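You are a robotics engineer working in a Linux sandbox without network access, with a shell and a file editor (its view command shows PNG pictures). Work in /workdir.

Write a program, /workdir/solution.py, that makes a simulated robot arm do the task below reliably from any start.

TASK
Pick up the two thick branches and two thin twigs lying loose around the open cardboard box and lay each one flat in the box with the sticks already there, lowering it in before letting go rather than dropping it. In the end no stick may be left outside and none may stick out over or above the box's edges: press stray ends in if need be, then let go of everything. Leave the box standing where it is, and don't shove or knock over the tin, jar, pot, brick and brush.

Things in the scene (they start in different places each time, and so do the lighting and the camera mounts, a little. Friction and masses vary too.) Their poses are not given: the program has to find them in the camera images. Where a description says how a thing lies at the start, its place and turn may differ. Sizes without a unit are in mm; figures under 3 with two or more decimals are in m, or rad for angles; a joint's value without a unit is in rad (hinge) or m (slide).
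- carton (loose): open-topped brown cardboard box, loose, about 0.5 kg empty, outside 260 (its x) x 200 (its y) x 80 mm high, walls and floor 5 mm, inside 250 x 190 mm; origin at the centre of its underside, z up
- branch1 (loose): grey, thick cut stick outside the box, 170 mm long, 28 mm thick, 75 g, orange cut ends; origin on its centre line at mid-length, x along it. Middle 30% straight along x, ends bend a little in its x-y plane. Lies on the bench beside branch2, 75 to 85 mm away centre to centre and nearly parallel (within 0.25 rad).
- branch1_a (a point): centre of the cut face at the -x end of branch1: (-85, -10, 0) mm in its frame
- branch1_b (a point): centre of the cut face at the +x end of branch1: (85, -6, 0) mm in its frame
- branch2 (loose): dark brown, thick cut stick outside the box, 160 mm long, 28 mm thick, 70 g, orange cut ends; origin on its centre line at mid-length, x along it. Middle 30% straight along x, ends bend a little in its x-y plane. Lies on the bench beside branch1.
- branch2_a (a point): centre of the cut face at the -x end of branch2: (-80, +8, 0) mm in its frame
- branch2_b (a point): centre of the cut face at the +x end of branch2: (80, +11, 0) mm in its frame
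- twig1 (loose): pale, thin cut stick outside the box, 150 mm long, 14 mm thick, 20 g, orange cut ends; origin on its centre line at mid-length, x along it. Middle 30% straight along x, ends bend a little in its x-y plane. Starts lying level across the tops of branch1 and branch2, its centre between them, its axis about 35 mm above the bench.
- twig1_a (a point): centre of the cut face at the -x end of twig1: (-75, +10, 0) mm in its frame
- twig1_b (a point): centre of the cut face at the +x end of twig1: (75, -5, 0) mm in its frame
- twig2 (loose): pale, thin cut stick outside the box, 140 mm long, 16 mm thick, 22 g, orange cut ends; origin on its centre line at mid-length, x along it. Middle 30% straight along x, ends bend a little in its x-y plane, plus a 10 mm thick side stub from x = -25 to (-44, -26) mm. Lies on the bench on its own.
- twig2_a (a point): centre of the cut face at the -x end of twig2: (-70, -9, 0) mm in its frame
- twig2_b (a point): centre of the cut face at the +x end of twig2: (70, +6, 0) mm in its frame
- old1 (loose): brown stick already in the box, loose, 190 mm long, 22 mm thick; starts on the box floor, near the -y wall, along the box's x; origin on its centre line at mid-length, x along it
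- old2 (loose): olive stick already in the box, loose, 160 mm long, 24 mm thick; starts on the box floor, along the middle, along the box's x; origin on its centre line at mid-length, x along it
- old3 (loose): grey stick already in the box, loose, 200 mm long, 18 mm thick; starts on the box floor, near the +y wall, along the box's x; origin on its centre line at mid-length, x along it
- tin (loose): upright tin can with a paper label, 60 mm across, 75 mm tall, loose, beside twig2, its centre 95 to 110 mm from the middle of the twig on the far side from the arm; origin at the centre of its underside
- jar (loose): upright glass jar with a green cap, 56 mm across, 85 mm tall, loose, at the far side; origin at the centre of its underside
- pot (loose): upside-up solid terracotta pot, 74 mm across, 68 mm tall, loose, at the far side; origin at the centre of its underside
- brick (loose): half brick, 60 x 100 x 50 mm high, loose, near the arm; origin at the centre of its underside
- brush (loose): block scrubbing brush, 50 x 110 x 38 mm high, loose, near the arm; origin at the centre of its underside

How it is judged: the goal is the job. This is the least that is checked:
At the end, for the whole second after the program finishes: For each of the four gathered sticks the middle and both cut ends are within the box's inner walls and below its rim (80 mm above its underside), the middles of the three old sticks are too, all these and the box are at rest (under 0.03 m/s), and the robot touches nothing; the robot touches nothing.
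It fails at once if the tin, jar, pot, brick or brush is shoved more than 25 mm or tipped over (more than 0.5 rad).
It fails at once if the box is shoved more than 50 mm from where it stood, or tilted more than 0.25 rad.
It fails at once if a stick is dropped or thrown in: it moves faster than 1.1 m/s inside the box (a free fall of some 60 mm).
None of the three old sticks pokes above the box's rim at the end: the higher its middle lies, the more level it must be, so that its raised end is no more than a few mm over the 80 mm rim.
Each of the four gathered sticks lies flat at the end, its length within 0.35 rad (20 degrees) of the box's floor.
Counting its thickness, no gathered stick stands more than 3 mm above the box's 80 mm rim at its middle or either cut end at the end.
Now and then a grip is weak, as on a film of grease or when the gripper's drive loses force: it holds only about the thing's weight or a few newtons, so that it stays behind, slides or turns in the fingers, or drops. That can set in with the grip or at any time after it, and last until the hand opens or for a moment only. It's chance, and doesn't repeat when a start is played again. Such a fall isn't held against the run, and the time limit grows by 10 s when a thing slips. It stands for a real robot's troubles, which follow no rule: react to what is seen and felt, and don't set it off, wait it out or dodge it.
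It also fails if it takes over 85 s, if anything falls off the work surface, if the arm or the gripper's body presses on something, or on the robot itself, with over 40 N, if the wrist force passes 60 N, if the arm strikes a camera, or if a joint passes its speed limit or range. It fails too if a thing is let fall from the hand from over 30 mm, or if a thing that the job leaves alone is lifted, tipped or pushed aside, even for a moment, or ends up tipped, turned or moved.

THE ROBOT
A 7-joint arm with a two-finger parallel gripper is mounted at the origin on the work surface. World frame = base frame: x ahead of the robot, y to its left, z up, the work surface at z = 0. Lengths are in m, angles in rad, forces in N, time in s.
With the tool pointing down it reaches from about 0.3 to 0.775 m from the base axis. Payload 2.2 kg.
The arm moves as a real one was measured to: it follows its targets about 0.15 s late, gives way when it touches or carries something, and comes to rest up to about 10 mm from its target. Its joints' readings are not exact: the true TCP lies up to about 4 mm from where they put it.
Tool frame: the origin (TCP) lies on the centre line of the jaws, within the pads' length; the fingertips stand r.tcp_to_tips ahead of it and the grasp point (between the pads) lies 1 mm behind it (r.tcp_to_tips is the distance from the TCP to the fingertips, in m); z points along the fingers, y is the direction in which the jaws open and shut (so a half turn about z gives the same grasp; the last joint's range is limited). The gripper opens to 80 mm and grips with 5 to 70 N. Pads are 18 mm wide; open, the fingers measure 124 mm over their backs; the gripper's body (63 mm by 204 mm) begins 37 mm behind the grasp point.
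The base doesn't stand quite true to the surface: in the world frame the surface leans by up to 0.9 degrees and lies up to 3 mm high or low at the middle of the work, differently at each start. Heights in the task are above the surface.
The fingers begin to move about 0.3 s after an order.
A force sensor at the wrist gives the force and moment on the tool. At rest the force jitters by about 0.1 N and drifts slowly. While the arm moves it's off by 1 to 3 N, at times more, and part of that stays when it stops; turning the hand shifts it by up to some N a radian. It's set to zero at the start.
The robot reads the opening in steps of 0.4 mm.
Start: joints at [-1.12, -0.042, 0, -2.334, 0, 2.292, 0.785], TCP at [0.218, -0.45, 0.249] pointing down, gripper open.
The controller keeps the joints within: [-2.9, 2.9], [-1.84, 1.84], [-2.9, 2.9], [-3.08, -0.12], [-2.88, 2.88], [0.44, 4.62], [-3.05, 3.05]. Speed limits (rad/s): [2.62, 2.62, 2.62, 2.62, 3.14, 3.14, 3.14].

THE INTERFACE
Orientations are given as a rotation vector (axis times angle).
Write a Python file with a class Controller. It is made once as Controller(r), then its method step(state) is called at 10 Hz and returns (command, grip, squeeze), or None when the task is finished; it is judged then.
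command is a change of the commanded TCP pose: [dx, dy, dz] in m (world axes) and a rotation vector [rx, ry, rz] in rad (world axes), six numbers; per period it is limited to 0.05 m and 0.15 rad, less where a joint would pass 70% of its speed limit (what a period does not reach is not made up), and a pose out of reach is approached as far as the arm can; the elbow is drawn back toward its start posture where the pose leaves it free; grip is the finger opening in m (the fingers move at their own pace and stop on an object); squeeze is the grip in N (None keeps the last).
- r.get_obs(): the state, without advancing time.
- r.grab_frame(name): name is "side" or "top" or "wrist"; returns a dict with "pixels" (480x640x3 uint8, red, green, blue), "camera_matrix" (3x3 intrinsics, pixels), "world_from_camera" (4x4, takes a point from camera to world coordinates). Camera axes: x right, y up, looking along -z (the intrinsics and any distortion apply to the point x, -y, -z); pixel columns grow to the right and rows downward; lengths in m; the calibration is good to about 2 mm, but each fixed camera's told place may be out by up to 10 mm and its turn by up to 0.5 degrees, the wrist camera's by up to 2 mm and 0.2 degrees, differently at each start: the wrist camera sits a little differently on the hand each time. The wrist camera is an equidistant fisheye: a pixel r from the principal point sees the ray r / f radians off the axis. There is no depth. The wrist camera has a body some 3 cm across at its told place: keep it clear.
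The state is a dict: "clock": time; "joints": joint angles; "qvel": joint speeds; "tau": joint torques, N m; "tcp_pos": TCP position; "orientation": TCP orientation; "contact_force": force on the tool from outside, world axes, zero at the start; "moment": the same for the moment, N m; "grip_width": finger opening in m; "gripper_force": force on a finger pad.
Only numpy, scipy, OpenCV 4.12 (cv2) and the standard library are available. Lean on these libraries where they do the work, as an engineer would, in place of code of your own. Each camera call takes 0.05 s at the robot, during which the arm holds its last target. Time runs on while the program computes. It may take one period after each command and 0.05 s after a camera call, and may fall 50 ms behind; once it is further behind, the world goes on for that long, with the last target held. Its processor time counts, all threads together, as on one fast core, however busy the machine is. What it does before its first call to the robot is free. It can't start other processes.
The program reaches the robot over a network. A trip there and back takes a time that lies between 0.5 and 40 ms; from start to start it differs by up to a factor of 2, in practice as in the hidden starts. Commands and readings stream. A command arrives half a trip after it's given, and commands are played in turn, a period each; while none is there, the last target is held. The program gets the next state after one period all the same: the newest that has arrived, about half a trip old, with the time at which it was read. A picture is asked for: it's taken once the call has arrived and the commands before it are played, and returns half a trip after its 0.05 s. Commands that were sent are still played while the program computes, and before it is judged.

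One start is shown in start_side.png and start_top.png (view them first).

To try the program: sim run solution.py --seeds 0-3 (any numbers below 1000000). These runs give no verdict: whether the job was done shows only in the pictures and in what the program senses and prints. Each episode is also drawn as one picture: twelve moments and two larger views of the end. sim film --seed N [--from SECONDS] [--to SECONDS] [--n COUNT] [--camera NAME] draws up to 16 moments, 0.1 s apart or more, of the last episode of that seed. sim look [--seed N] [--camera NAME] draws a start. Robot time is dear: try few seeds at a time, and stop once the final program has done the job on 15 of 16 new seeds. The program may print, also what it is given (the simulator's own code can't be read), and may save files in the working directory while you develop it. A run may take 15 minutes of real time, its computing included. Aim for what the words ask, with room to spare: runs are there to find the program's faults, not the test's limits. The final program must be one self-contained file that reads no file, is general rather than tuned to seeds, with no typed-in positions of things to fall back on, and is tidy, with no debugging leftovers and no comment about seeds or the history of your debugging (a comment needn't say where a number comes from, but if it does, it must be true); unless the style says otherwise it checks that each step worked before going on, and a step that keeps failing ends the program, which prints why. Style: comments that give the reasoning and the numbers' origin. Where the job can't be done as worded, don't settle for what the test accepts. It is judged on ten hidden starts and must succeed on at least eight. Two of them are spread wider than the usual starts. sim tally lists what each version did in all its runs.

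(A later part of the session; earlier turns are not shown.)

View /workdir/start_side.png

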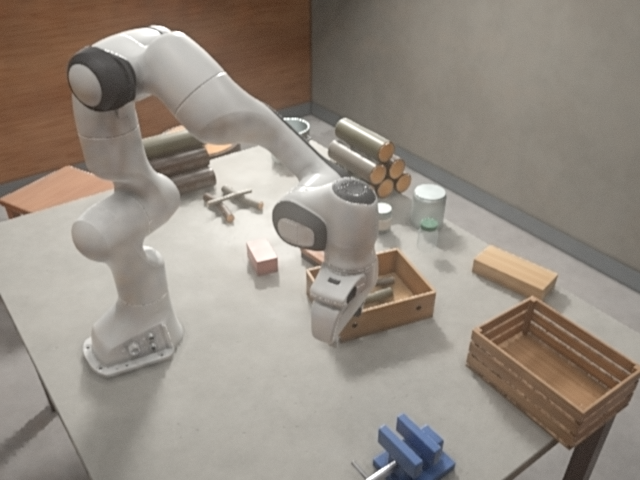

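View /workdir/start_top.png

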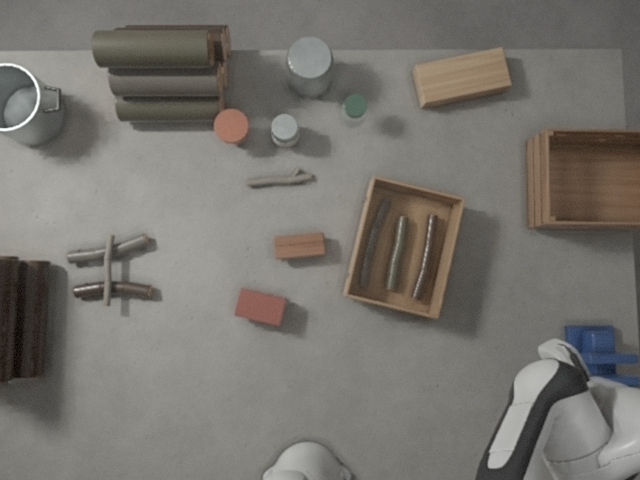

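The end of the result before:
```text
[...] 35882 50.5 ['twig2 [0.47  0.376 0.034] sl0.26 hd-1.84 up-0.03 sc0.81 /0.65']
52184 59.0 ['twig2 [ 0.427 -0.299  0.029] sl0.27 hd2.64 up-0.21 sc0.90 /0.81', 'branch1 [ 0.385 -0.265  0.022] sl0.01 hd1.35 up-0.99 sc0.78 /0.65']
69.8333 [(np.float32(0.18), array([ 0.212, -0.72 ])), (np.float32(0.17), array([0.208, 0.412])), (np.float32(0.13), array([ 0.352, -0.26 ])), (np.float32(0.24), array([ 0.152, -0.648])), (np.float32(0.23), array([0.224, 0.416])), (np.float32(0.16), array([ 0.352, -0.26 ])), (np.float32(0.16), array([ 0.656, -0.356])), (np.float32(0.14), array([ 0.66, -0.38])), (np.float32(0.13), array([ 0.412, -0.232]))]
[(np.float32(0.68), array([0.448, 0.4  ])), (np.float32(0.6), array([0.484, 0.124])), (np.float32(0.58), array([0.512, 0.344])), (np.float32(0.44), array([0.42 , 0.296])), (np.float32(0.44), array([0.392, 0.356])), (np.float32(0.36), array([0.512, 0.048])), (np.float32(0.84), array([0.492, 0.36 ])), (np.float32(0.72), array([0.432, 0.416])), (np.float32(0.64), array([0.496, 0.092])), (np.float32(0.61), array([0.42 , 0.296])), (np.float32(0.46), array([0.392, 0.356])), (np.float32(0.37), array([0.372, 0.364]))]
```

```bash
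cd /workdir && cat > /tmp/e.py <<'E'
from ed import Ed
e=Ed()
e.rep("rough = sorted((s for s in rough if needed(s) < 1), key=lambda s: -s.score)","rough.sort(key=lambda s: -s.score)")
e.between("        Other sticks in the box can score up","        along = abs(",'''        Other sticks in the box can score up to 0.8 in its place. Such fits lie along the box, as
        the old sticks do, or make up for the wrong size by sloping or sinking into the floor.
        """
        spine = stick.spine()[:21]
        if self.outside(stick.pos) < 0 and spine[:, 2].min() - stick.kind.radius < self.pos[2] - 0.008:
            return np.inf
        inside = self.outside(spine).max() < 0
''')
e.rep("def stick_sites(self, tint):","def stick_sites(self, tint, least=0):")
e.rep("key=lambda bar: -bar[0])]","key=lambda bar: -bar[0]) if score > least]")
e.rep("return [xy for _, xy, _ in sorted(bars","return [xy for score, xy, _ in sorted(bars")
e.rep('''        return [xy + self.offset(xy) for xy in self.stick_sites(view.tint - np.maximum(self.view.tint, 0))]
''','''        gained = view.tint - np.maximum(self.view.tint, 0)
        # Sticks score 0.35 and more, the edges of the arm's shadow under 0.25.
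        return [xy + self.offset(xy) for xy in self.stick_sites(gained, 0.28)]
''')
e.rep('''        yield from self.arm.rise(SEARCH_HEIGHT - 0.03)
        self.arm.opening = OPEN
        if (yield from self.search(kind, xy)):
            return
        if self.box.outside(xy) < 0.1 and np.linalg.norm(xy - self.box.pos[:2]) > 0.06:
            if (yield from self.search(kind, self.box.pos[:2])):
                return
''','''        yield from self.arm.rise(SEARCH_HEIGHT - 0.03)
        self.arm.opening = OPEN
        beyond = self.box.outside(xy)
        if beyond > -0.02 and (yield from self.search(kind, xy)):
            return
        if beyond < 0.1 and (yield from self.search(kind, self.box.pos[:2])):
            return
''')
e.rep('''self.arm.pose[3])
        self.update_sticks(views)
''','''self.arm.pose[3])
        if self.box.outside(xy) < 0:
            self.measure_box(views[0])
        self.update_sticks(views)
''')
e.save()
E
PYTHONPATH=dev python3 /tmp/e.py; cd dev; python3 - <<'E'
from lib import *
for k,ts in (('12470',(65.1,)),('46975',(11.5,23.6,42.4)),('35882',(41.4,50.5)),('52184',(59.0,))):
    R=load(k); box=[de(R,c[2])[0] for c in R['calls'] if c[0]=='fit_box'][0]
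    for T in ts:
        v=de(R,[c for c in R['calls'] if abs(c[3]-T)<.06 and c[0] in('refit_stick','find_sticks')][0][1][0])
        b,sc=fit_box(v[0],box); print(b,sc,box)
        print(k,T,[short(s)+' /%.2f'%b.needed_score(s) for kk in KINDS for s in find_sticks(v,b.pos,[kk],[],True,b.needed_score)])
E
cd ..; PYTHONPATH=dev python3 dev/t6.py | awk '/NONE/{n++; print} {c++} END{print c,n}'
```

```text
Box(pos=array([ 0.515, -0.349,  0.008]), yaw=np.float64(0.15671313611871526)) 0.8340892178275466 Box(pos=array([ 0.513, -0.349,  0.009]), yaw=np.float64(0.15974734655658193))
12470 65.1 ['twig1 [ 0.555 -0.415  0.021] sl0.14 hd0.07 up0.62 sc0.85 /0.81', 'branch1 [ 0.48  -0.345  0.048] sl0.05 hd-1.88 up0.69 sc0.67 /0.65']
Box(pos=array([0.46 , 0.281, 0.001]), yaw=np.float64(0.10011420146895071)) 0.7769065995012915 Box(pos=array([0.46 , 0.282, 0.   ]), yaw=np.float64(0.09743926935797366))
46975 11.5 []
Box(pos=array([0.458, 0.295, 0.001]), yaw=np.float64(0.11494601976400833)) 0.5726906314420231 Box(pos=array([0.46 , 0.282, 0.   ]), yaw=np.float64(0.09743926935797366))
46975 23.6 []
Box(pos=array([0.459, 0.296, 0.   ]), yaw=np.float64(0.10781635121405016)) 0.892235827579428 Box(pos=array([0.46 , 0.282, 0.   ]), yaw=np.float64(0.09743926935797366))
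46975 42.4 ['twig1 [0.477 0.298 0.034] sl0.11 hd1.68 up-0.35 sc0.72 /0.65', 'twig2 [0.477 0.302 0.035] sl0.05 hd-1.49 up0.13 sc0.90 /0.65']
Box(pos=array([0.46 , 0.384, 0.003]), yaw=np.float64(-0.29369220152847797)) 0.9596823256457973 Box(pos=array([0.46 , 0.383, 0.003]), yaw=np.float64(-0.29619847161117935))
35882 41.4 ['branch1 [0.55  0.359 0.024] sl0.12 hd-2.15 up0.31 sc0.91 /0.65', 'branch2 [0.555 0.366 0.022] sl0.11 hd-2.15 up-0.35 sc0.78 /0.65']
Box(pos=array([0.46 , 0.384, 0.003]), yaw=np.float64(-0.2941672475450137)) 0.9452538324279796 Box(pos=array([0.46 , 0.383, 0.003]), yaw=np.float64(-0.29619847161117935))
35882 50.5 ['twig1 [0.468 0.368 0.033] sl0.14 hd-1.85 up0.05 sc0.70 /0.65', 'twig2 [0.47  0.376 0.033] sl0.24 hd1.30 up-0.07 sc0.87 /0.65']
Box(pos=array([ 0.488, -0.288,  0.003]), yaw=np.float64(-0.21001645038043196)) 0.8649520595275966 Box(pos=array([ 0.488, -0.288,  0.003]), yaw=np.float64(-0.20771023338740296))
52184 59.0 ['twig2 [ 0.427 -0.299  0.029] sl0.27 hd2.64 up-0.22 sc0.90 /0.81', 'branch1 [ 0.385 -0.265  0.022] sl0.01 hd1.35 up-1.00 sc0.79 /0.65', 'branch2 [ 0.387 -0.261  0.026] sl0.15 hd1.42 up0.38 sc0.72 /0.65']
 
Traceback (most recent call last):
  File "/workdir/dev/t6.py", line 2, in <module>
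    from lib import *
  File "/workdir/dev/lib.py", line 1, in <module>
    import pickle,glob,cv2,numpy as np,time,sys
ModuleNotFoundError: No module named 'cv2'
```

```bash
cd /workdir; python3 dev/t6.py | awk '/NONE/{n++; print} {c++} END{print c,n}'; mkdir -p data/old2; mv data/run_* data/old2/; sed -i "s/26915: ('branch2', 0.10)/26915: ('branch1', 0.10)/" dev/drop.py; python3 dev/mk.py dev/drop.py; sim run dev/run.py --seeds 22,52,12,80,81,82 2>&1 | cut -c1-200
```

```text
29 NONE [[ 0.457 -0.134  0.015  1.309  0.4    0.   ]
73 1
seed 22: ran (62.48 s, 4.09 s of it while the program computed)
  peaks (forces smoothed over 0.04 s; joint_speed as a share of its limit): {'wrist_N': 5.44, 'joint_speed': 0.51}
  printed:
      8.7 s  INJECT drop twig1 at 0.00
      9.8 s  twig1: it slipped from the fingers
     15.8 s  twig1: can't find it again; it may lie hidden among the sticks in the box
     60.9 s  giving up: twig1: can't find it again; it may lie hidden among the sticks in the box
    rec 46975
seed 52: ran (59.65 s, 5.38 s of it while the program computed)
  peaks (forces smoothed over 0.04 s; joint_speed as a share of its limit): {'wrist_N': 5.61, 'joint_speed': 0.51}
  printed:
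     39.1 s  INJECT drop branch1 at 0.01
     40.2 s  branch1: it slipped from the fingers
     41.6 s  twig1 can't be made out; taking it to lie where it was
     57.3 s  twig1 can't be made out; taking it to lie where it was
     57.3 s  all four sticks lie flat in the box
    rec 35882
seed 12: ran (69.78 s, 3.98 s of it while the program computed)
  peaks (forces smoothed over 0.04 s; joint_speed as a share of its limit): {'wrist_N': 5.6, 'joint_speed': 0.47}
  printed:
     60.0 s  INJECT drop branch2 at -0.05
     61.1 s  branch2: it slipped from the fingers
     68.1 s  branch2: can't find it again; it may lie hidden among the sticks in the box
     68.1 s  giving up: branch2: can't find it again; it may lie hidden among the sticks in the box
    rec 12470
seed 80: ran (59.88 s, 4.33 s of it while the program computed)
  peaks (forces smoothed over 0.04 s; joint_speed as a share of its limit): {'wrist_N': 8.57, 'joint_speed': 0.54}
  printed:
     37.2 s  INJECT drop branch1 at 0.00
     38.3 s  branch1: it slipped from the fingers
     44.7 s  branch1: can't find it again; it may lie hidden among the sticks in the box
     58.1 s  giving up: branch1: can't find it again; it may lie hidden among the sticks in the box
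    rec 51042
seed 81: ran (65.12 s, 5.42 s of it while the program computed)
  peaks (forces smoothed over 0.04 s; joint_speed as a share of its limit): {'wrist_N': 5.36, 'joint_speed': 0.47}
  printed:
      9.7 s  INJECT drop twig1 at -0.08
     10.8 s  twig1: it slipped from the fingers
     62.5 s  branch1 can't be made out; taking it to lie where it was
     62.5 s  all four sticks lie flat in the box
    rec 38204
seed 82: ran (60.68 s, 4.06 s of it while the program computed)
  peaks (forces smoothed over 0.04 s; joint_speed as a share of its limit): {'wrist_N': 5.4, 'joint_speed': 0.42}
  printed:
     12.2 s  INJECT drop twig1 at 0.00
     13.4 s  twig1: it slipped from the fingers
     59.0 s  all four sticks lie flat in the box
    rec 15872
seed 12 drawn, picture: /workdir/pics/film_134_12.png
seed 22 drawn, picture: /workdir/pics/film_134_22.png
seed 52 drawn, picture: /workdir/pics/film_134_52.png
seed 80 drawn, picture: /workdir/pics/film_134_80.png
seed 81 drawn, picture: /workdir/pics/film_134_81.png
seed 82 drawn, picture: /workdir/pics/film_134_82.png
6 run
```

```bash
cd /workdir/dev; python3 ends.py 46975 35882 12470 51042 38204 15872; for k in 51042 38204; do sed -n '/INJECT/,$p' ../data/run_$k.txt | cut -c1-150 | grep -v plan_; done
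```

View /workdir/pics/c.png

```text
 37.2 *** INJECT drop branch1 at 0.00
 38.0 fit_box[0.01s] Box(pos=array([0.461, 0.238, 0.004]), yaw=np.float64(0.060679044279393995)) ; 0.8900182351149479
 38.0 fit_held[0.16s] branch1 [ 0.014 -0.002  0.009] sl0.84 hd0.37 up-0.59 sc0.34
 38.3 *** branch1: it slipped from the fingers
 40.4 fit_box[0.02s] Box(pos=array([0.46 , 0.238, 0.004]), yaw=np.float64(0.061978151522726656)) ; 0.8599422693152985
 40.4 refit_stick[0.07s] twig1 [0.476 0.244 0.03 ] sl0.21 hd-1.42 up0.83 sc0.42
 40.4 refit_stick[0.08s] twig2 [0.445 0.241 0.054] sl0.07 hd1.61 up0.46 sc-0.07
 40.4 find_sticks[0.30s] twig1 [0.454 0.23  0.036] sl0.03 hd-1.87 up0.22 sc0.81
 40.4 find_sticks[0.31s] twig2 [0.415 0.242 0.04 ] sl0.07 hd1.66 up0.73 sc0.91
 40.4 find_sticks[0.57s] 
 44.7 *** branch1: can't find it again; it may lie hidden among the sticks in the box
 46.2 refit_stick[0.02s] branch2 [ 0.387 -0.339  0.004] sl0.01 hd0.98 up1.00 sc0.95
 52.8 fit_box[0.01s] Box(pos=array([0.461, 0.238, 0.004]), yaw=np.float64(0.06072532338422093)) ; 0.8313079535542036
 52.8 fit_held[0.02s] branch2 [-0.    -0.001 -0.001] sl0.01 hd-0.04 up-1.00 sc0.86
 58.1 refit_stick[0.06s] twig1 [0.449 0.228 0.038] sl0.00 hd-1.80 up0.01 sc0.80
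 58.1 refit_stick[0.02s] twig2 [0.417 0.241 0.04 ] sl0.05 hd1.65 up0.65 sc0.88
 58.1 find_sticks[0.33s] branch2 [0.513 0.241 0.045] sl0.00 hd1.36 up0.68 sc0.78
 58.1 *** giving up: branch1: can't find it again; it may lie hidden among the sticks in the box
  9.7 *** INJECT drop twig1 at -0.08
 10.8 *** twig1: it slipped from the fingers
 13.1 fit_box[0.02s] Box(pos=array([0.543, 0.359, 0.005]), yaw=np.float64(0.0682363475718589)) ; 0.8795626996854536
 13.1 find_sticks[1.51s] twig1 [0.477 0.376 0.025] sl0.17 hd-1.86 up0.17 sc0.92
 15.8 find_sticks[0.29s] twig2 [0.628 0.002 0.019] sl0.01 hd-0.91 up1.00 sc0.95
 18.2 refit_stick[0.02s] twig2 [0.627 0.001 0.013] sl0.01 hd-0.91 up1.00 sc0.93
 25.0 fit_box[0.01s] Box(pos=array([0.544, 0.358, 0.005]), yaw=np.float64(0.06698235864782676)) ; 0.8690648745242842
 25.0 fit_held[0.15s] twig2 [-0.025 -0.     0.   ] sl0.04 hd-0.01 up-1.00 sc0.54
 30.7 refit_stick[0.03s] twig1 [0.477 0.376 0.025] sl0.17 hd-1.86 up0.19 sc0.92
 30.7 find_sticks[0.23s] twig2 [0.563 0.362 0.042] sl0.01 hd1.93 up0.11 sc0.85
 33.1 refit_stick[0.02s] branch1 [ 0.473 -0.207  0.017] sl0.03 hd2.82 up1.00 sc0.89
 39.2 fit_box[0.02s] Box(pos=array([0.544, 0.359, 0.005]), yaw=np.float64(0.0669030690653648)) ; 0.7937782369309837
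 39.2 fit_held[0.02s] branch1 [-0.     0.001  0.001] sl0.03 hd-0.02 up-1.00 sc0.86
 45.7 refit_stick[0.07s] twig1 [0.487 0.364 0.02 ] sl0.28 hd-2.02 up-0.13 sc0.77
 45.7 refit_stick[0.02s] twig2 [0.563 0.362 0.041] sl0.01 hd1.93 up0.11 sc0.85
 45.7 find_sticks[0.27s] branch1 [0.438 0.354 0.02 ] sl0.01 hd1.64 up-0.69 sc0.87
 45.7 find_sticks[0.26s] twig1 [0.49  0.37  0.024] sl0.13 hd-2.03 up-0.04 sc0.89
 49.4 refit_stick[0.02s] branch2 [ 0.447 -0.282  0.012] sl0.05 hd3.02 up1.00 sc0.83
 56.4 fit_box[0.01s] Box(pos=array([0.544, 0.358, 0.005]), yaw=np.float64(0.06708406474355141)) ; 0.863754797218427
 56.4 fit_held[0.02s] branch2 [-0.003  0.001  0.002] sl0.06 hd-3.14 up-1.00 sc0.83
 62.5 refit_stick[0.03s] twig2 [0.563 0.362 0.042] sl0.01 hd1.93 up0.11 sc0.85
 62.5 refit_stick[0.07s] branch1 [0.431 0.355 0.01 ] sl0.04 hd1.62 up-0.33 sc0.62
 62.5 refit_stick[0.06s] twig1 [0.489 0.369 0.026] sl0.08 hd-2.03 up-0.07 sc0.66
 62.5 find_sticks[0.30s] branch2 [0.46  0.357 0.034] sl0.01 hd-1.53 up0.08 sc0.79
 62.5 find_sticks[0.23s] 
 62.5 find_sticks[0.45s] 
 62.5 *** branch1 can't be made out; taking it to lie where it was
 62.5 find_sticks[0.22s] twig1 [0.49  0.371 0.026] sl0.10 hd-2.04 up0.09 sc0.67
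 62.5 *** all four sticks lie flat in the box
```

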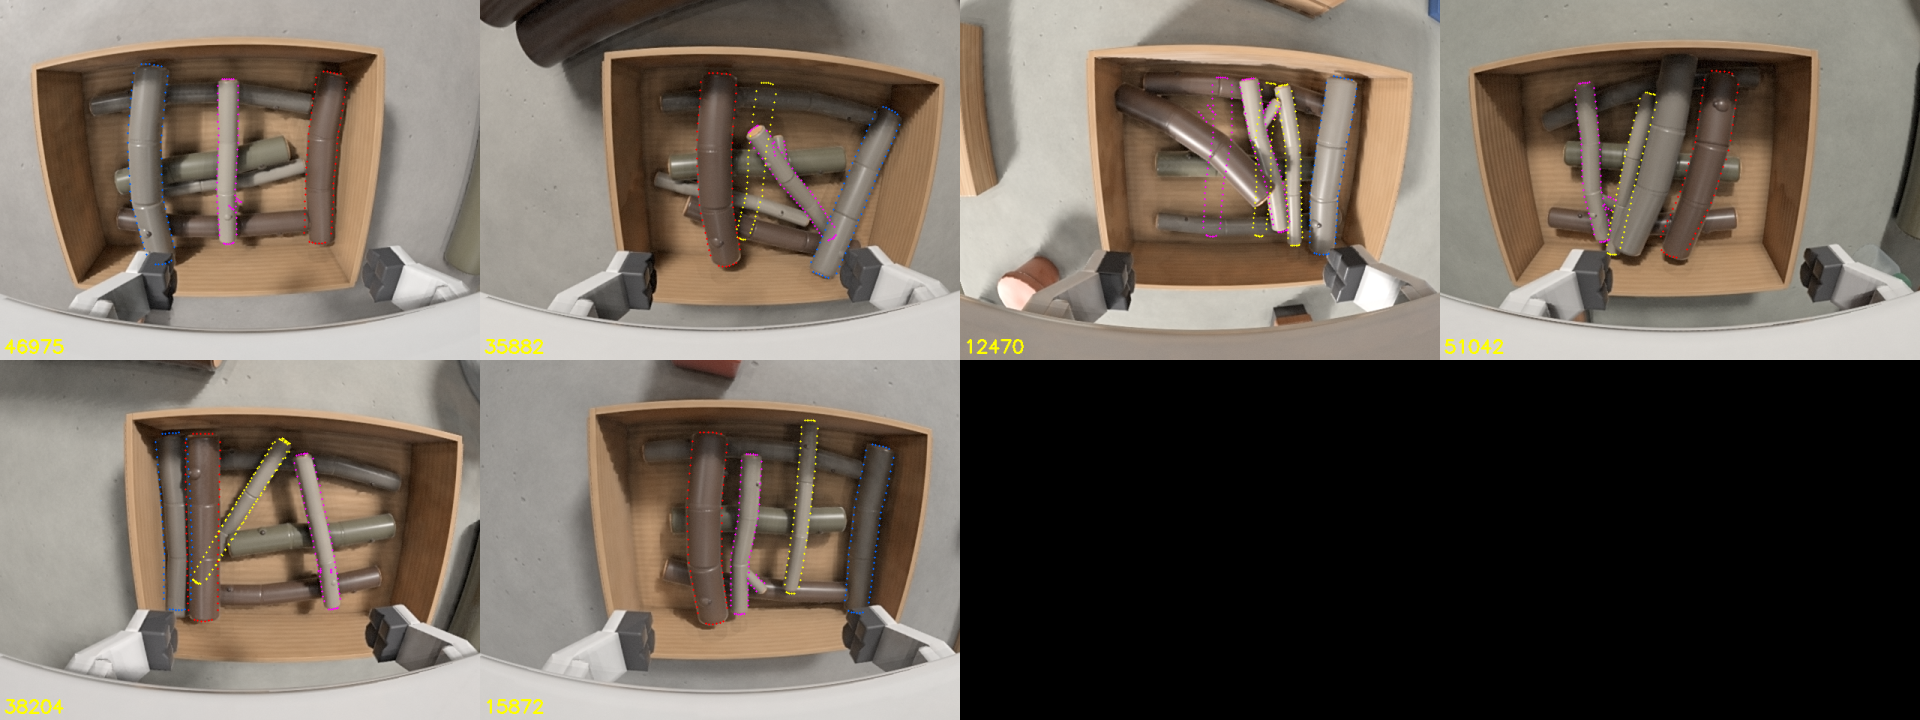

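```bash
cd /workdir/dev; cat > d6.py <<'E'
from lib import *
ims=[]
for k,T,kind in (('12470',None,BRANCH2),('51042',40.4,BRANCH1),('46975',None,TWIG1)):
    R=load(k)
    c=[c for c in R['calls'] if c[0]=='find_sticks' and c[1][4] and c[2]==[] and len(c[1])==6][0]
    views,centre,kinds,known=de(R,c[1])[:4]; view=views[0]; level=centre[2]+.025; print(k,c[3],centre,[s.kind.name for s in known])
    grid = make_grid(centre[:2], (0.24, 0.24))
    image = np.nan_to_num(view.plan(view.layers, grid, level)[..., 0])
    allowed = np.linalg.norm(grid - centre[:2], axis=-1) < 0.18
    for sc,xy,yaw in find_bars(image,grid,kind.thick,allowed,8):
        print(round(sc,2),xy,round(yaw,2))
        dots(view,np.r_[xy,level]+np.linspace(-.06,.06,30)[:,None]*rot_z(yaw)[:,0],(0,0,255))
        for turn,roll in itertools.product((0,np.pi),np.arange(4)*np.pi/2):
            pos=np.r_[xy,level]
            Rm = Rotation.from_euler("ZX", [yaw + turn, roll]).as_matrix()
            stick = centred(view,Stick(kind, pos - Rm[:, 1] * np.mean(kind.bend) / 3, Rm))
            r=search_stick(views, stick, FALLEN * [1, 0.3, 1, 1, 1, 0.6], stick.pos, rot_z(yaw))
            f=fit_stick(views,r,FALLEN,r.pos,rot_z(heading(r.direction())))
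            if f.score>.62 or r.score>.7: print('     ',not any(stick.same_as(o,view.eye) for o in known),short(r),' -> ',short(f))
    ims+= [view.im, views[1].im, cv2.applyColorMap(np.uint8(np.clip(np.nan_to_num(view.layers[...,0])*200+40,0,255)),cv2.COLORMAP_TURBO)]
mosaic(ims,3)
E
python3 d6.py
```

View /workdir/pics/c.png

```text
12470 63.45 [ 0.513 -0.349  0.006] ['branch1', 'twig1', 'twig2']
0.69 [ 0.541 -0.281] 0.21
      True branch2 [ 0.512 -0.284  0.023] sl0.07 hd0.23 up-0.91 sc0.48  ->  branch2 [ 0.522 -0.263 -0.014] sl0.39 hd0.37 up-0.85 sc0.65
0.63 [ 0.549 -0.357] 2.72
      True branch2 [ 0.571 -0.368  0.034] sl0.22 hd-0.32 up0.97 sc0.53  ->  branch2 [ 0.571 -0.366  0.031] sl0.23 hd-0.34 up0.94 sc0.63
      True branch2 [ 0.571 -0.364  0.034] sl0.07 hd-0.39 up0.12 sc0.58  ->  branch2 [ 0.571 -0.364  0.036] sl0.09 hd-0.40 up0.08 sc0.64
0.62 [ 0.529 -0.409] 0.0
0.48 [ 0.629 -0.385] 2.93
0.47 [ 0.441 -0.401] 1.68
      False branch2 [ 0.442 -0.363  0.041] sl0.07 hd1.73 up0.99 sc0.76  ->  branch2 [ 0.445 -0.364  0.051] sl0.05 hd1.72 up0.97 sc0.87
      False branch2 [ 0.442 -0.365  0.045] sl0.03 hd1.73 up0.19 sc0.78  ->  branch2 [ 0.444 -0.365  0.048] sl0.05 hd1.72 up0.57 sc0.88
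      False branch2 [ 0.441 -0.363  0.044] sl0.07 hd1.61 up-0.98 sc0.59  ->  branch2 [ 0.445 -0.366  0.046] sl0.00 hd1.59 up-0.76 sc0.65
      False branch2 [ 0.443 -0.366  0.047] sl0.01 hd1.68 up0.36 sc0.67  ->  branch2 [ 0.445 -0.364  0.051] sl0.05 hd1.72 up0.95 sc0.87
      False branch2 [ 0.437 -0.369  0.03 ] sl0.07 hd-1.51 up0.98 sc0.54  ->  branch2 [ 0.445 -0.366  0.045] sl0.01 hd-1.55 up0.69 sc0.65
      False branch2 [ 0.441 -0.367  0.04 ] sl0.05 hd-1.43 up-0.28 sc0.78  ->  branch2 [ 0.444 -0.365  0.048] sl0.05 hd-1.43 up-0.51 sc0.85
      False branch2 [ 0.441 -0.364  0.04 ] sl0.12 hd-1.45 up-0.96 sc0.77  ->  branch2 [ 0.445 -0.363  0.051] sl0.05 hd-1.43 up-0.95 sc0.84
      False branch2 [ 0.441 -0.365  0.046] sl0.05 hd-1.41 up-0.60 sc0.74  ->  branch2 [ 0.445 -0.364  0.051] sl0.05 hd-1.43 up-0.94 sc0.84
0.41 [ 0.565 -0.341] 0.21
0.4 [ 0.453 -0.429] 0.42
0.37 [ 0.525 -0.477] 0.0
51042 40.3833 [0.461 0.238 0.004] ['branch2', 'twig1', 'twig2']
0.63 [0.413 0.258] 1.68
0.49 [0.505 0.186] 0.0
0.39 [0.413 0.294] 0.21
      True branch1 [0.48  0.314 0.005] sl0.03 hd0.27 up1.00 sc0.52  ->  branch1 [ 0.483  0.316 -0.012] sl0.21 hd0.26 up0.75 sc0.68
      True branch1 [0.481 0.313 0.017] sl0.09 hd0.24 up0.24 sc0.52  ->  branch1 [0.484 0.315 0.012] sl0.19 hd0.22 up-0.03 sc0.62
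      True branch1 [0.477 0.309 0.01 ] sl0.12 hd0.19 up-0.92 sc0.48  ->  branch1 [ 0.484  0.313 -0.015] sl0.23 hd0.22 up-0.38 sc0.66
      True branch1 [0.479 0.31  0.01 ] sl0.15 hd0.22 up-0.32 sc0.53  ->  branch1 [ 0.485  0.315 -0.019] sl0.18 hd0.21 up-0.04 sc0.69
      True branch1 [0.469 0.309 0.028] sl0.00 hd-2.90 up-0.13 sc0.49  ->  branch1 [ 0.482  0.315 -0.014] sl0.29 hd-2.90 up-0.34 sc0.73
      True branch1 [0.466 0.309 0.017] sl0.07 hd-2.85 up-0.77 sc0.47  ->  branch1 [0.479 0.314 0.007] sl0.10 hd-2.87 up-0.77 sc0.63
      True branch1 [ 0.478  0.311 -0.002] sl0.04 hd-2.95 up0.38 sc0.52  ->  branch1 [ 0.486  0.316 -0.019] sl0.23 hd-2.93 up-0.05 sc0.69
0.37 [0.409 0.182] 0.0
0.37 [0.497 0.318] 0.21
      True branch1 [0.481 0.317 0.016] sl0.26 hd0.23 up0.96 sc0.53  ->  branch1 [0.482 0.319 0.021] sl0.23 hd0.22 up0.74 sc0.66
      True branch1 [0.474 0.311 0.008] sl0.17 hd0.23 up0.15 sc0.53  ->  branch1 [ 0.483  0.314 -0.015] sl0.30 hd0.23 up0.22 sc0.71
      True branch1 [0.477 0.31  0.002] sl0.06 hd0.18 up-1.00 sc0.51  ->  branch1 [ 0.487  0.314 -0.021] sl0.25 hd0.21 up-0.30 sc0.66
      True branch1 [0.477 0.311 0.005] sl0.04 hd0.20 up-0.57 sc0.52  ->  branch1 [ 0.485  0.315 -0.019] sl0.20 hd0.21 up-0.09 sc0.70
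      True branch1 [0.477 0.309 0.001] sl0.03 hd-2.94 up0.98 sc0.51  ->  branch1 [ 0.485  0.313 -0.017] sl0.22 hd-2.90 up-0.07 sc0.68
      True branch1 [0.473 0.311 0.011] sl0.12 hd-2.89 up-0.23 sc0.52  ->  branch1 [ 0.482  0.315 -0.013] sl0.31 hd-2.91 up-0.37 sc0.73
      True branch1 [0.479 0.315 0.008] sl0.08 hd-2.90 up-0.97 sc0.53  ->  branch1 [ 0.482  0.316 -0.01 ] sl0.17 hd-2.88 up-0.87 sc0.69
      True branch1 [0.467 0.31  0.022] sl0.04 hd-2.92 up-0.04 sc0.52  ->  branch1 [ 0.485  0.316 -0.017] sl0.20 hd-2.93 up-0.19 sc0.70
0.33 [0.557 0.206] 0.42
0.3 [0.493 0.246] 2.93
0.29 [0.429 0.178] 1.88
46975 11.5167 [0.46  0.282 0.002] ['branch1', 'branch2']
0.86 [0.508 0.226] 0.21
      True twig1 [0.48  0.222 0.026] sl0.13 hd0.07 up0.99 sc0.87  ->  twig1 [0.487 0.222 0.043] sl0.31 hd0.08 up0.72 sc0.74
      True twig1 [0.486 0.223 0.034] sl0.23 hd0.10 up0.46 sc0.87  ->  twig1 [0.489 0.222 0.043] sl0.41 hd0.09 up0.61 sc0.75
      True twig1 [0.488 0.225 0.019] sl0.13 hd0.15 up-0.95 sc0.79  ->  twig1 [0.484 0.222 0.039] sl0.26 hd0.14 up-0.23 sc0.73
      True twig1 [0.491 0.224 0.023] sl0.24 hd0.11 up-0.04 sc0.85  ->  twig1 [0.491 0.222 0.043] sl0.41 hd0.09 up0.60 sc0.77
      True twig1 [0.484 0.224 0.017] sl0.05 hd-3.05 up0.65 sc0.82  ->  twig1 [0.489 0.222 0.039] sl0.41 hd-3.08 up0.56 sc0.63
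      True twig1 [0.49  0.223 0.027] sl0.27 hd-3.02 up-0.20 sc0.85  ->  twig1 [0.484 0.222 0.042] sl0.29 hd-3.03 up-0.32 sc0.69
      True twig1 [0.49  0.222 0.037] sl0.35 hd-3.01 up-0.76 sc0.83  ->  twig1 [0.485 0.222 0.045] sl0.29 hd-3.02 up-0.35 sc0.70
      True twig1 [0.487 0.224 0.028] sl0.16 hd-3.03 up0.22 sc0.86  ->  twig1 [0.484 0.222 0.042] sl0.26 hd-3.02 up-0.30 sc0.73
0.76 [0.424 0.218] 0.0
      True twig1 [0.472 0.221 0.046] sl0.09 hd0.07 up0.93 sc0.81  ->  twig1 [0.488 0.222 0.044] sl0.38 hd0.09 up0.68 sc0.75
      True twig1 [0.469 0.222 0.032] sl0.18 hd0.06 up0.21 sc0.80  ->  twig1 [0.478 0.221 0.057] sl0.29 hd0.07 up0.72 sc0.65
      True twig1 [0.488 0.224 0.016] sl0.10 hd0.11 up-0.90 sc0.81  ->  twig1 [0.484 0.222 0.038] sl0.27 hd0.11 up0.26 sc0.72
      True twig1 [0.459 0.221 0.042] sl0.00 hd0.04 up0.10 sc0.81  ->  twig1 [0.473 0.221 0.057] sl0.15 hd0.06 up0.76 sc0.67
      True twig1 [0.448 0.22  0.027] sl0.23 hd-3.07 up0.82 sc0.74  ->  twig1 [0.448 0.219 0.038] sl0.26 hd-3.08 up-0.50 sc0.71
      True twig1 [0.481 0.223 0.026] sl0.06 hd-3.05 up-0.53 sc0.84  ->  twig1 [0.475 0.221 0.049] sl0.17 hd-3.02 up-0.34 sc0.69
      True twig1 [0.484 0.222 0.019] sl0.03 hd-3.03 up-0.97 sc0.86  ->  twig1 [0.473 0.221 0.051] sl0.08 hd-3.05 up-0.46 sc0.64
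      True twig1 [0.46 0.22 0.03] sl0.14 hd-3.07 up-0.09 sc0.80  ->  twig1 [0.447 0.219 0.041] sl0.24 hd-3.08 up-0.63 sc0.70
0.73 [0.48  0.338] 0.0
      True twig1 [0.467 0.339 0.026] sl0.15 hd-0.09 up0.99 sc0.68  ->  twig1 [0.47  0.337 0.031] sl0.14 hd0.09 up0.20 sc0.63
      True twig1 [0.467 0.338 0.027] sl0.03 hd0.02 up0.05 sc0.72  ->  twig1 [0.477 0.33  0.047] sl0.48 hd0.30 up-0.73 sc0.73
      True twig1 [0.467 0.339 0.028] sl0.11 hd0.10 up-0.99 sc0.75  ->  twig1 [0.478 0.329 0.049] sl0.48 hd0.29 up-0.81 sc0.70
      True twig1 [0.467 0.338 0.028] sl0.05 hd0.02 up-0.09 sc0.76  ->  twig1 [0.478 0.329 0.049] sl0.44 hd0.27 up-0.05 sc0.71
      True twig1 [0.468 0.341 0.023] sl0.05 hd3.13 up0.95 sc0.74  ->  twig1 [0.466 0.325 0.056] sl0.34 hd-2.95 up0.86 sc0.62
      True twig1 [0.467 0.339 0.025] sl0.08 hd3.14 up0.16 sc0.72  ->  twig1 [0.453 0.321 0.063] sl0.11 hd-3.05 up0.84 sc0.61
      True twig1 [0.471 0.337 0.026] sl0.14 hd-3.05 up-0.99 sc0.69  ->  twig1 [0.465 0.327 0.054] sl0.03 hd3.13 up0.02 sc0.65
      True twig1 [0.466 0.337 0.031] sl0.01 hd-3.13 up0.01 sc0.76  ->  twig1 [0.452 0.322 0.062] sl0.07 hd3.14 up0.28 sc0.70
0.5 [0.4  0.33] 0.21
      True twig1 [0.431 0.334 0.032] sl0.08 hd0.06 up0.97 sc0.62  ->  twig1 [0.418 0.323 0.054] sl0.39 hd-0.11 up0.47 sc0.77
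      True twig1 [0.428 0.337 0.023] sl0.18 hd0.19 up-0.09 sc0.63  ->  twig1 [0.435 0.324 0.054] sl0.16 hd0.01 up-0.55 sc0.64
      True twig1 [0.469 0.346 0.014] sl0.13 hd-3.07 up0.98 sc0.71  ->  twig1 [0.455 0.325 0.056] sl0.04 hd-3.10 up0.92 sc0.68
      True twig1 [0.428 0.337 0.023] sl0.10 hd-2.97 up0.21 sc0.62  ->  twig1 [0.426 0.326 0.05 ] sl0.27 hd3.08 up0.72 sc0.72
      True twig1 [0.429 0.336 0.028] sl0.20 hd-2.96 up-0.11 sc0.67  ->  twig1 [0.426 0.325 0.052] sl0.24 hd3.10 up-0.09 sc0.72
0.39 [0.424 0.27 ] 0.21
      True twig1 [0.454 0.277 0.035] sl0.10 hd0.19 up0.94 sc0.71  ->  twig1 [0.455 0.272 0.055] sl0.22 hd0.18 up-0.01 sc0.65
      True twig1 [0.456 0.279 0.031] sl0.12 hd0.27 up-0.12 sc0.77  ->  twig1 [0.456 0.274 0.05 ] sl0.30 hd0.33 up-0.50 sc0.64
      True twig1 [0.453 0.278 0.035] sl0.04 hd0.27 up-0.99 sc0.78  ->  twig1 [0.454 0.278 0.035] sl0.05 hd0.27 up-0.96 sc0.64
      True twig1 [0.454 0.279 0.034] sl0.02 hd0.23 up-0.04 sc0.79  ->  twig1 [0.455 0.277 0.038] sl0.00 hd0.26 up-0.14 sc0.66
      True twig1 [0.453 0.28  0.03 ] sl0.00 hd-2.92 up0.96 sc0.70  ->  twig1 [0.454 0.278 0.034] sl0.07 hd-2.88 up-0.33 sc0.63
      True twig1 [0.451 0.277 0.034] sl0.14 hd-2.94 up-0.00 sc0.79  ->  twig1 [0.455 0.273 0.05 ] sl0.21 hd-2.96 up-0.03 sc0.63
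      True twig1 [0.456 0.277 0.035] sl0.14 hd-2.85 up-0.97 sc0.79  ->  twig1 [0.459 0.271 0.063] sl0.39 hd-2.79 up-0.73 sc0.71
      True twig1 [0.454 0.278 0.033] sl0.05 hd-2.90 up-0.34 sc0.78  ->  twig1 [0.458 0.272 0.057] sl0.34 hd-2.80 up-0.59 sc0.64
0.38 [0.376 0.314] 2.3
0.32 [0.56  0.338] 0.0
      True twig1 [0.465 0.339 0.026] sl0.00 hd0.02 up0.04 sc0.69  ->  twig1 [0.475 0.33  0.047] sl0.45 hd0.27 up-0.70 sc0.71
      True twig1 [0.469 0.34  0.026] sl0.04 hd0.06 up-0.99 sc0.74  ->  twig1 [0.476 0.33  0.047] sl0.45 hd0.27 up-0.82 sc0.69
      True twig1 [0.469 0.34  0.026] sl0.02 hd0.04 up-0.30 sc0.74  ->  twig1 [0.48  0.329 0.049] sl0.46 hd0.28 up-0.04 sc0.72
      True twig1 [0.465 0.339 0.027] sl0.05 hd3.14 up0.92 sc0.72  ->  twig1 [0.451 0.322 0.061] sl0.10 hd3.12 up0.92 sc0.72
      True twig1 [0.467 0.34  0.024] sl0.07 hd3.14 up0.15 sc0.71  ->  twig1 [0.455 0.322 0.061] sl0.13 hd-3.03 up0.84 sc0.60
      True twig1 [0.47  0.338 0.022] sl0.16 hd-3.02 up-0.99 sc0.66  ->  twig1 [0.47  0.329 0.048] sl0.28 hd-3.00 up-0.09 sc0.66
      True twig1 [0.467 0.341 0.024] sl0.06 hd3.13 up0.13 sc0.74  ->  twig1 [0.465 0.326 0.054] sl0.28 hd-2.99 up0.14 sc0.65
0.28 [0.588 0.238] 0.21
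      True twig1 [0.491 0.223 0.022] sl0.24 hd0.11 up0.97 sc0.82  ->  twig1 [0.496 0.223 0.041] sl0.49 hd0.10 up0.64 sc0.74
      True twig1 [0.495 0.223 0.041] sl0.53 hd0.13 up0.23 sc0.84  ->  twig1 [0.498 0.223 0.047] sl0.61 hd0.11 up0.40 sc0.78
      True twig1 [0.482 0.222 0.039] sl0.25 hd0.13 up-0.76 sc0.75  ->  twig1 [0.483 0.222 0.041] sl0.27 hd0.15 up-0.44 sc0.73
      True twig1 [0.503 0.224 0.02 ] sl0.31 hd0.11 up-0.08 sc0.72  ->  twig1 [0.502 0.224 0.045] sl0.60 hd0.14 up0.10 sc0.75
      True twig1 [0.49  0.225 0.03 ] sl0.32 hd-3.06 up0.94 sc0.79  ->  twig1 [0.498 0.223 0.046] sl0.61 hd-3.08 up0.73 sc0.67
      True twig1 [0.51  0.226 0.029] sl0.17 hd-2.99 up-0.30 sc0.67  ->  twig1 [0.497 0.223 0.049] sl0.62 hd-3.00 up-0.09 sc0.79
      True twig1 [0.485 0.223 0.044] sl0.32 hd-3.03 up-0.84 sc0.80  ->  twig1 [0.477 0.221 0.056] sl0.22 hd-3.02 up-0.42 sc0.70
      True twig1 [0.492 0.224 0.028] sl0.31 hd-3.01 up0.21 sc0.81  ->  twig1 [0.501 0.224 0.046] sl0.60 hd-3.00 up-0.13 sc0.75
```

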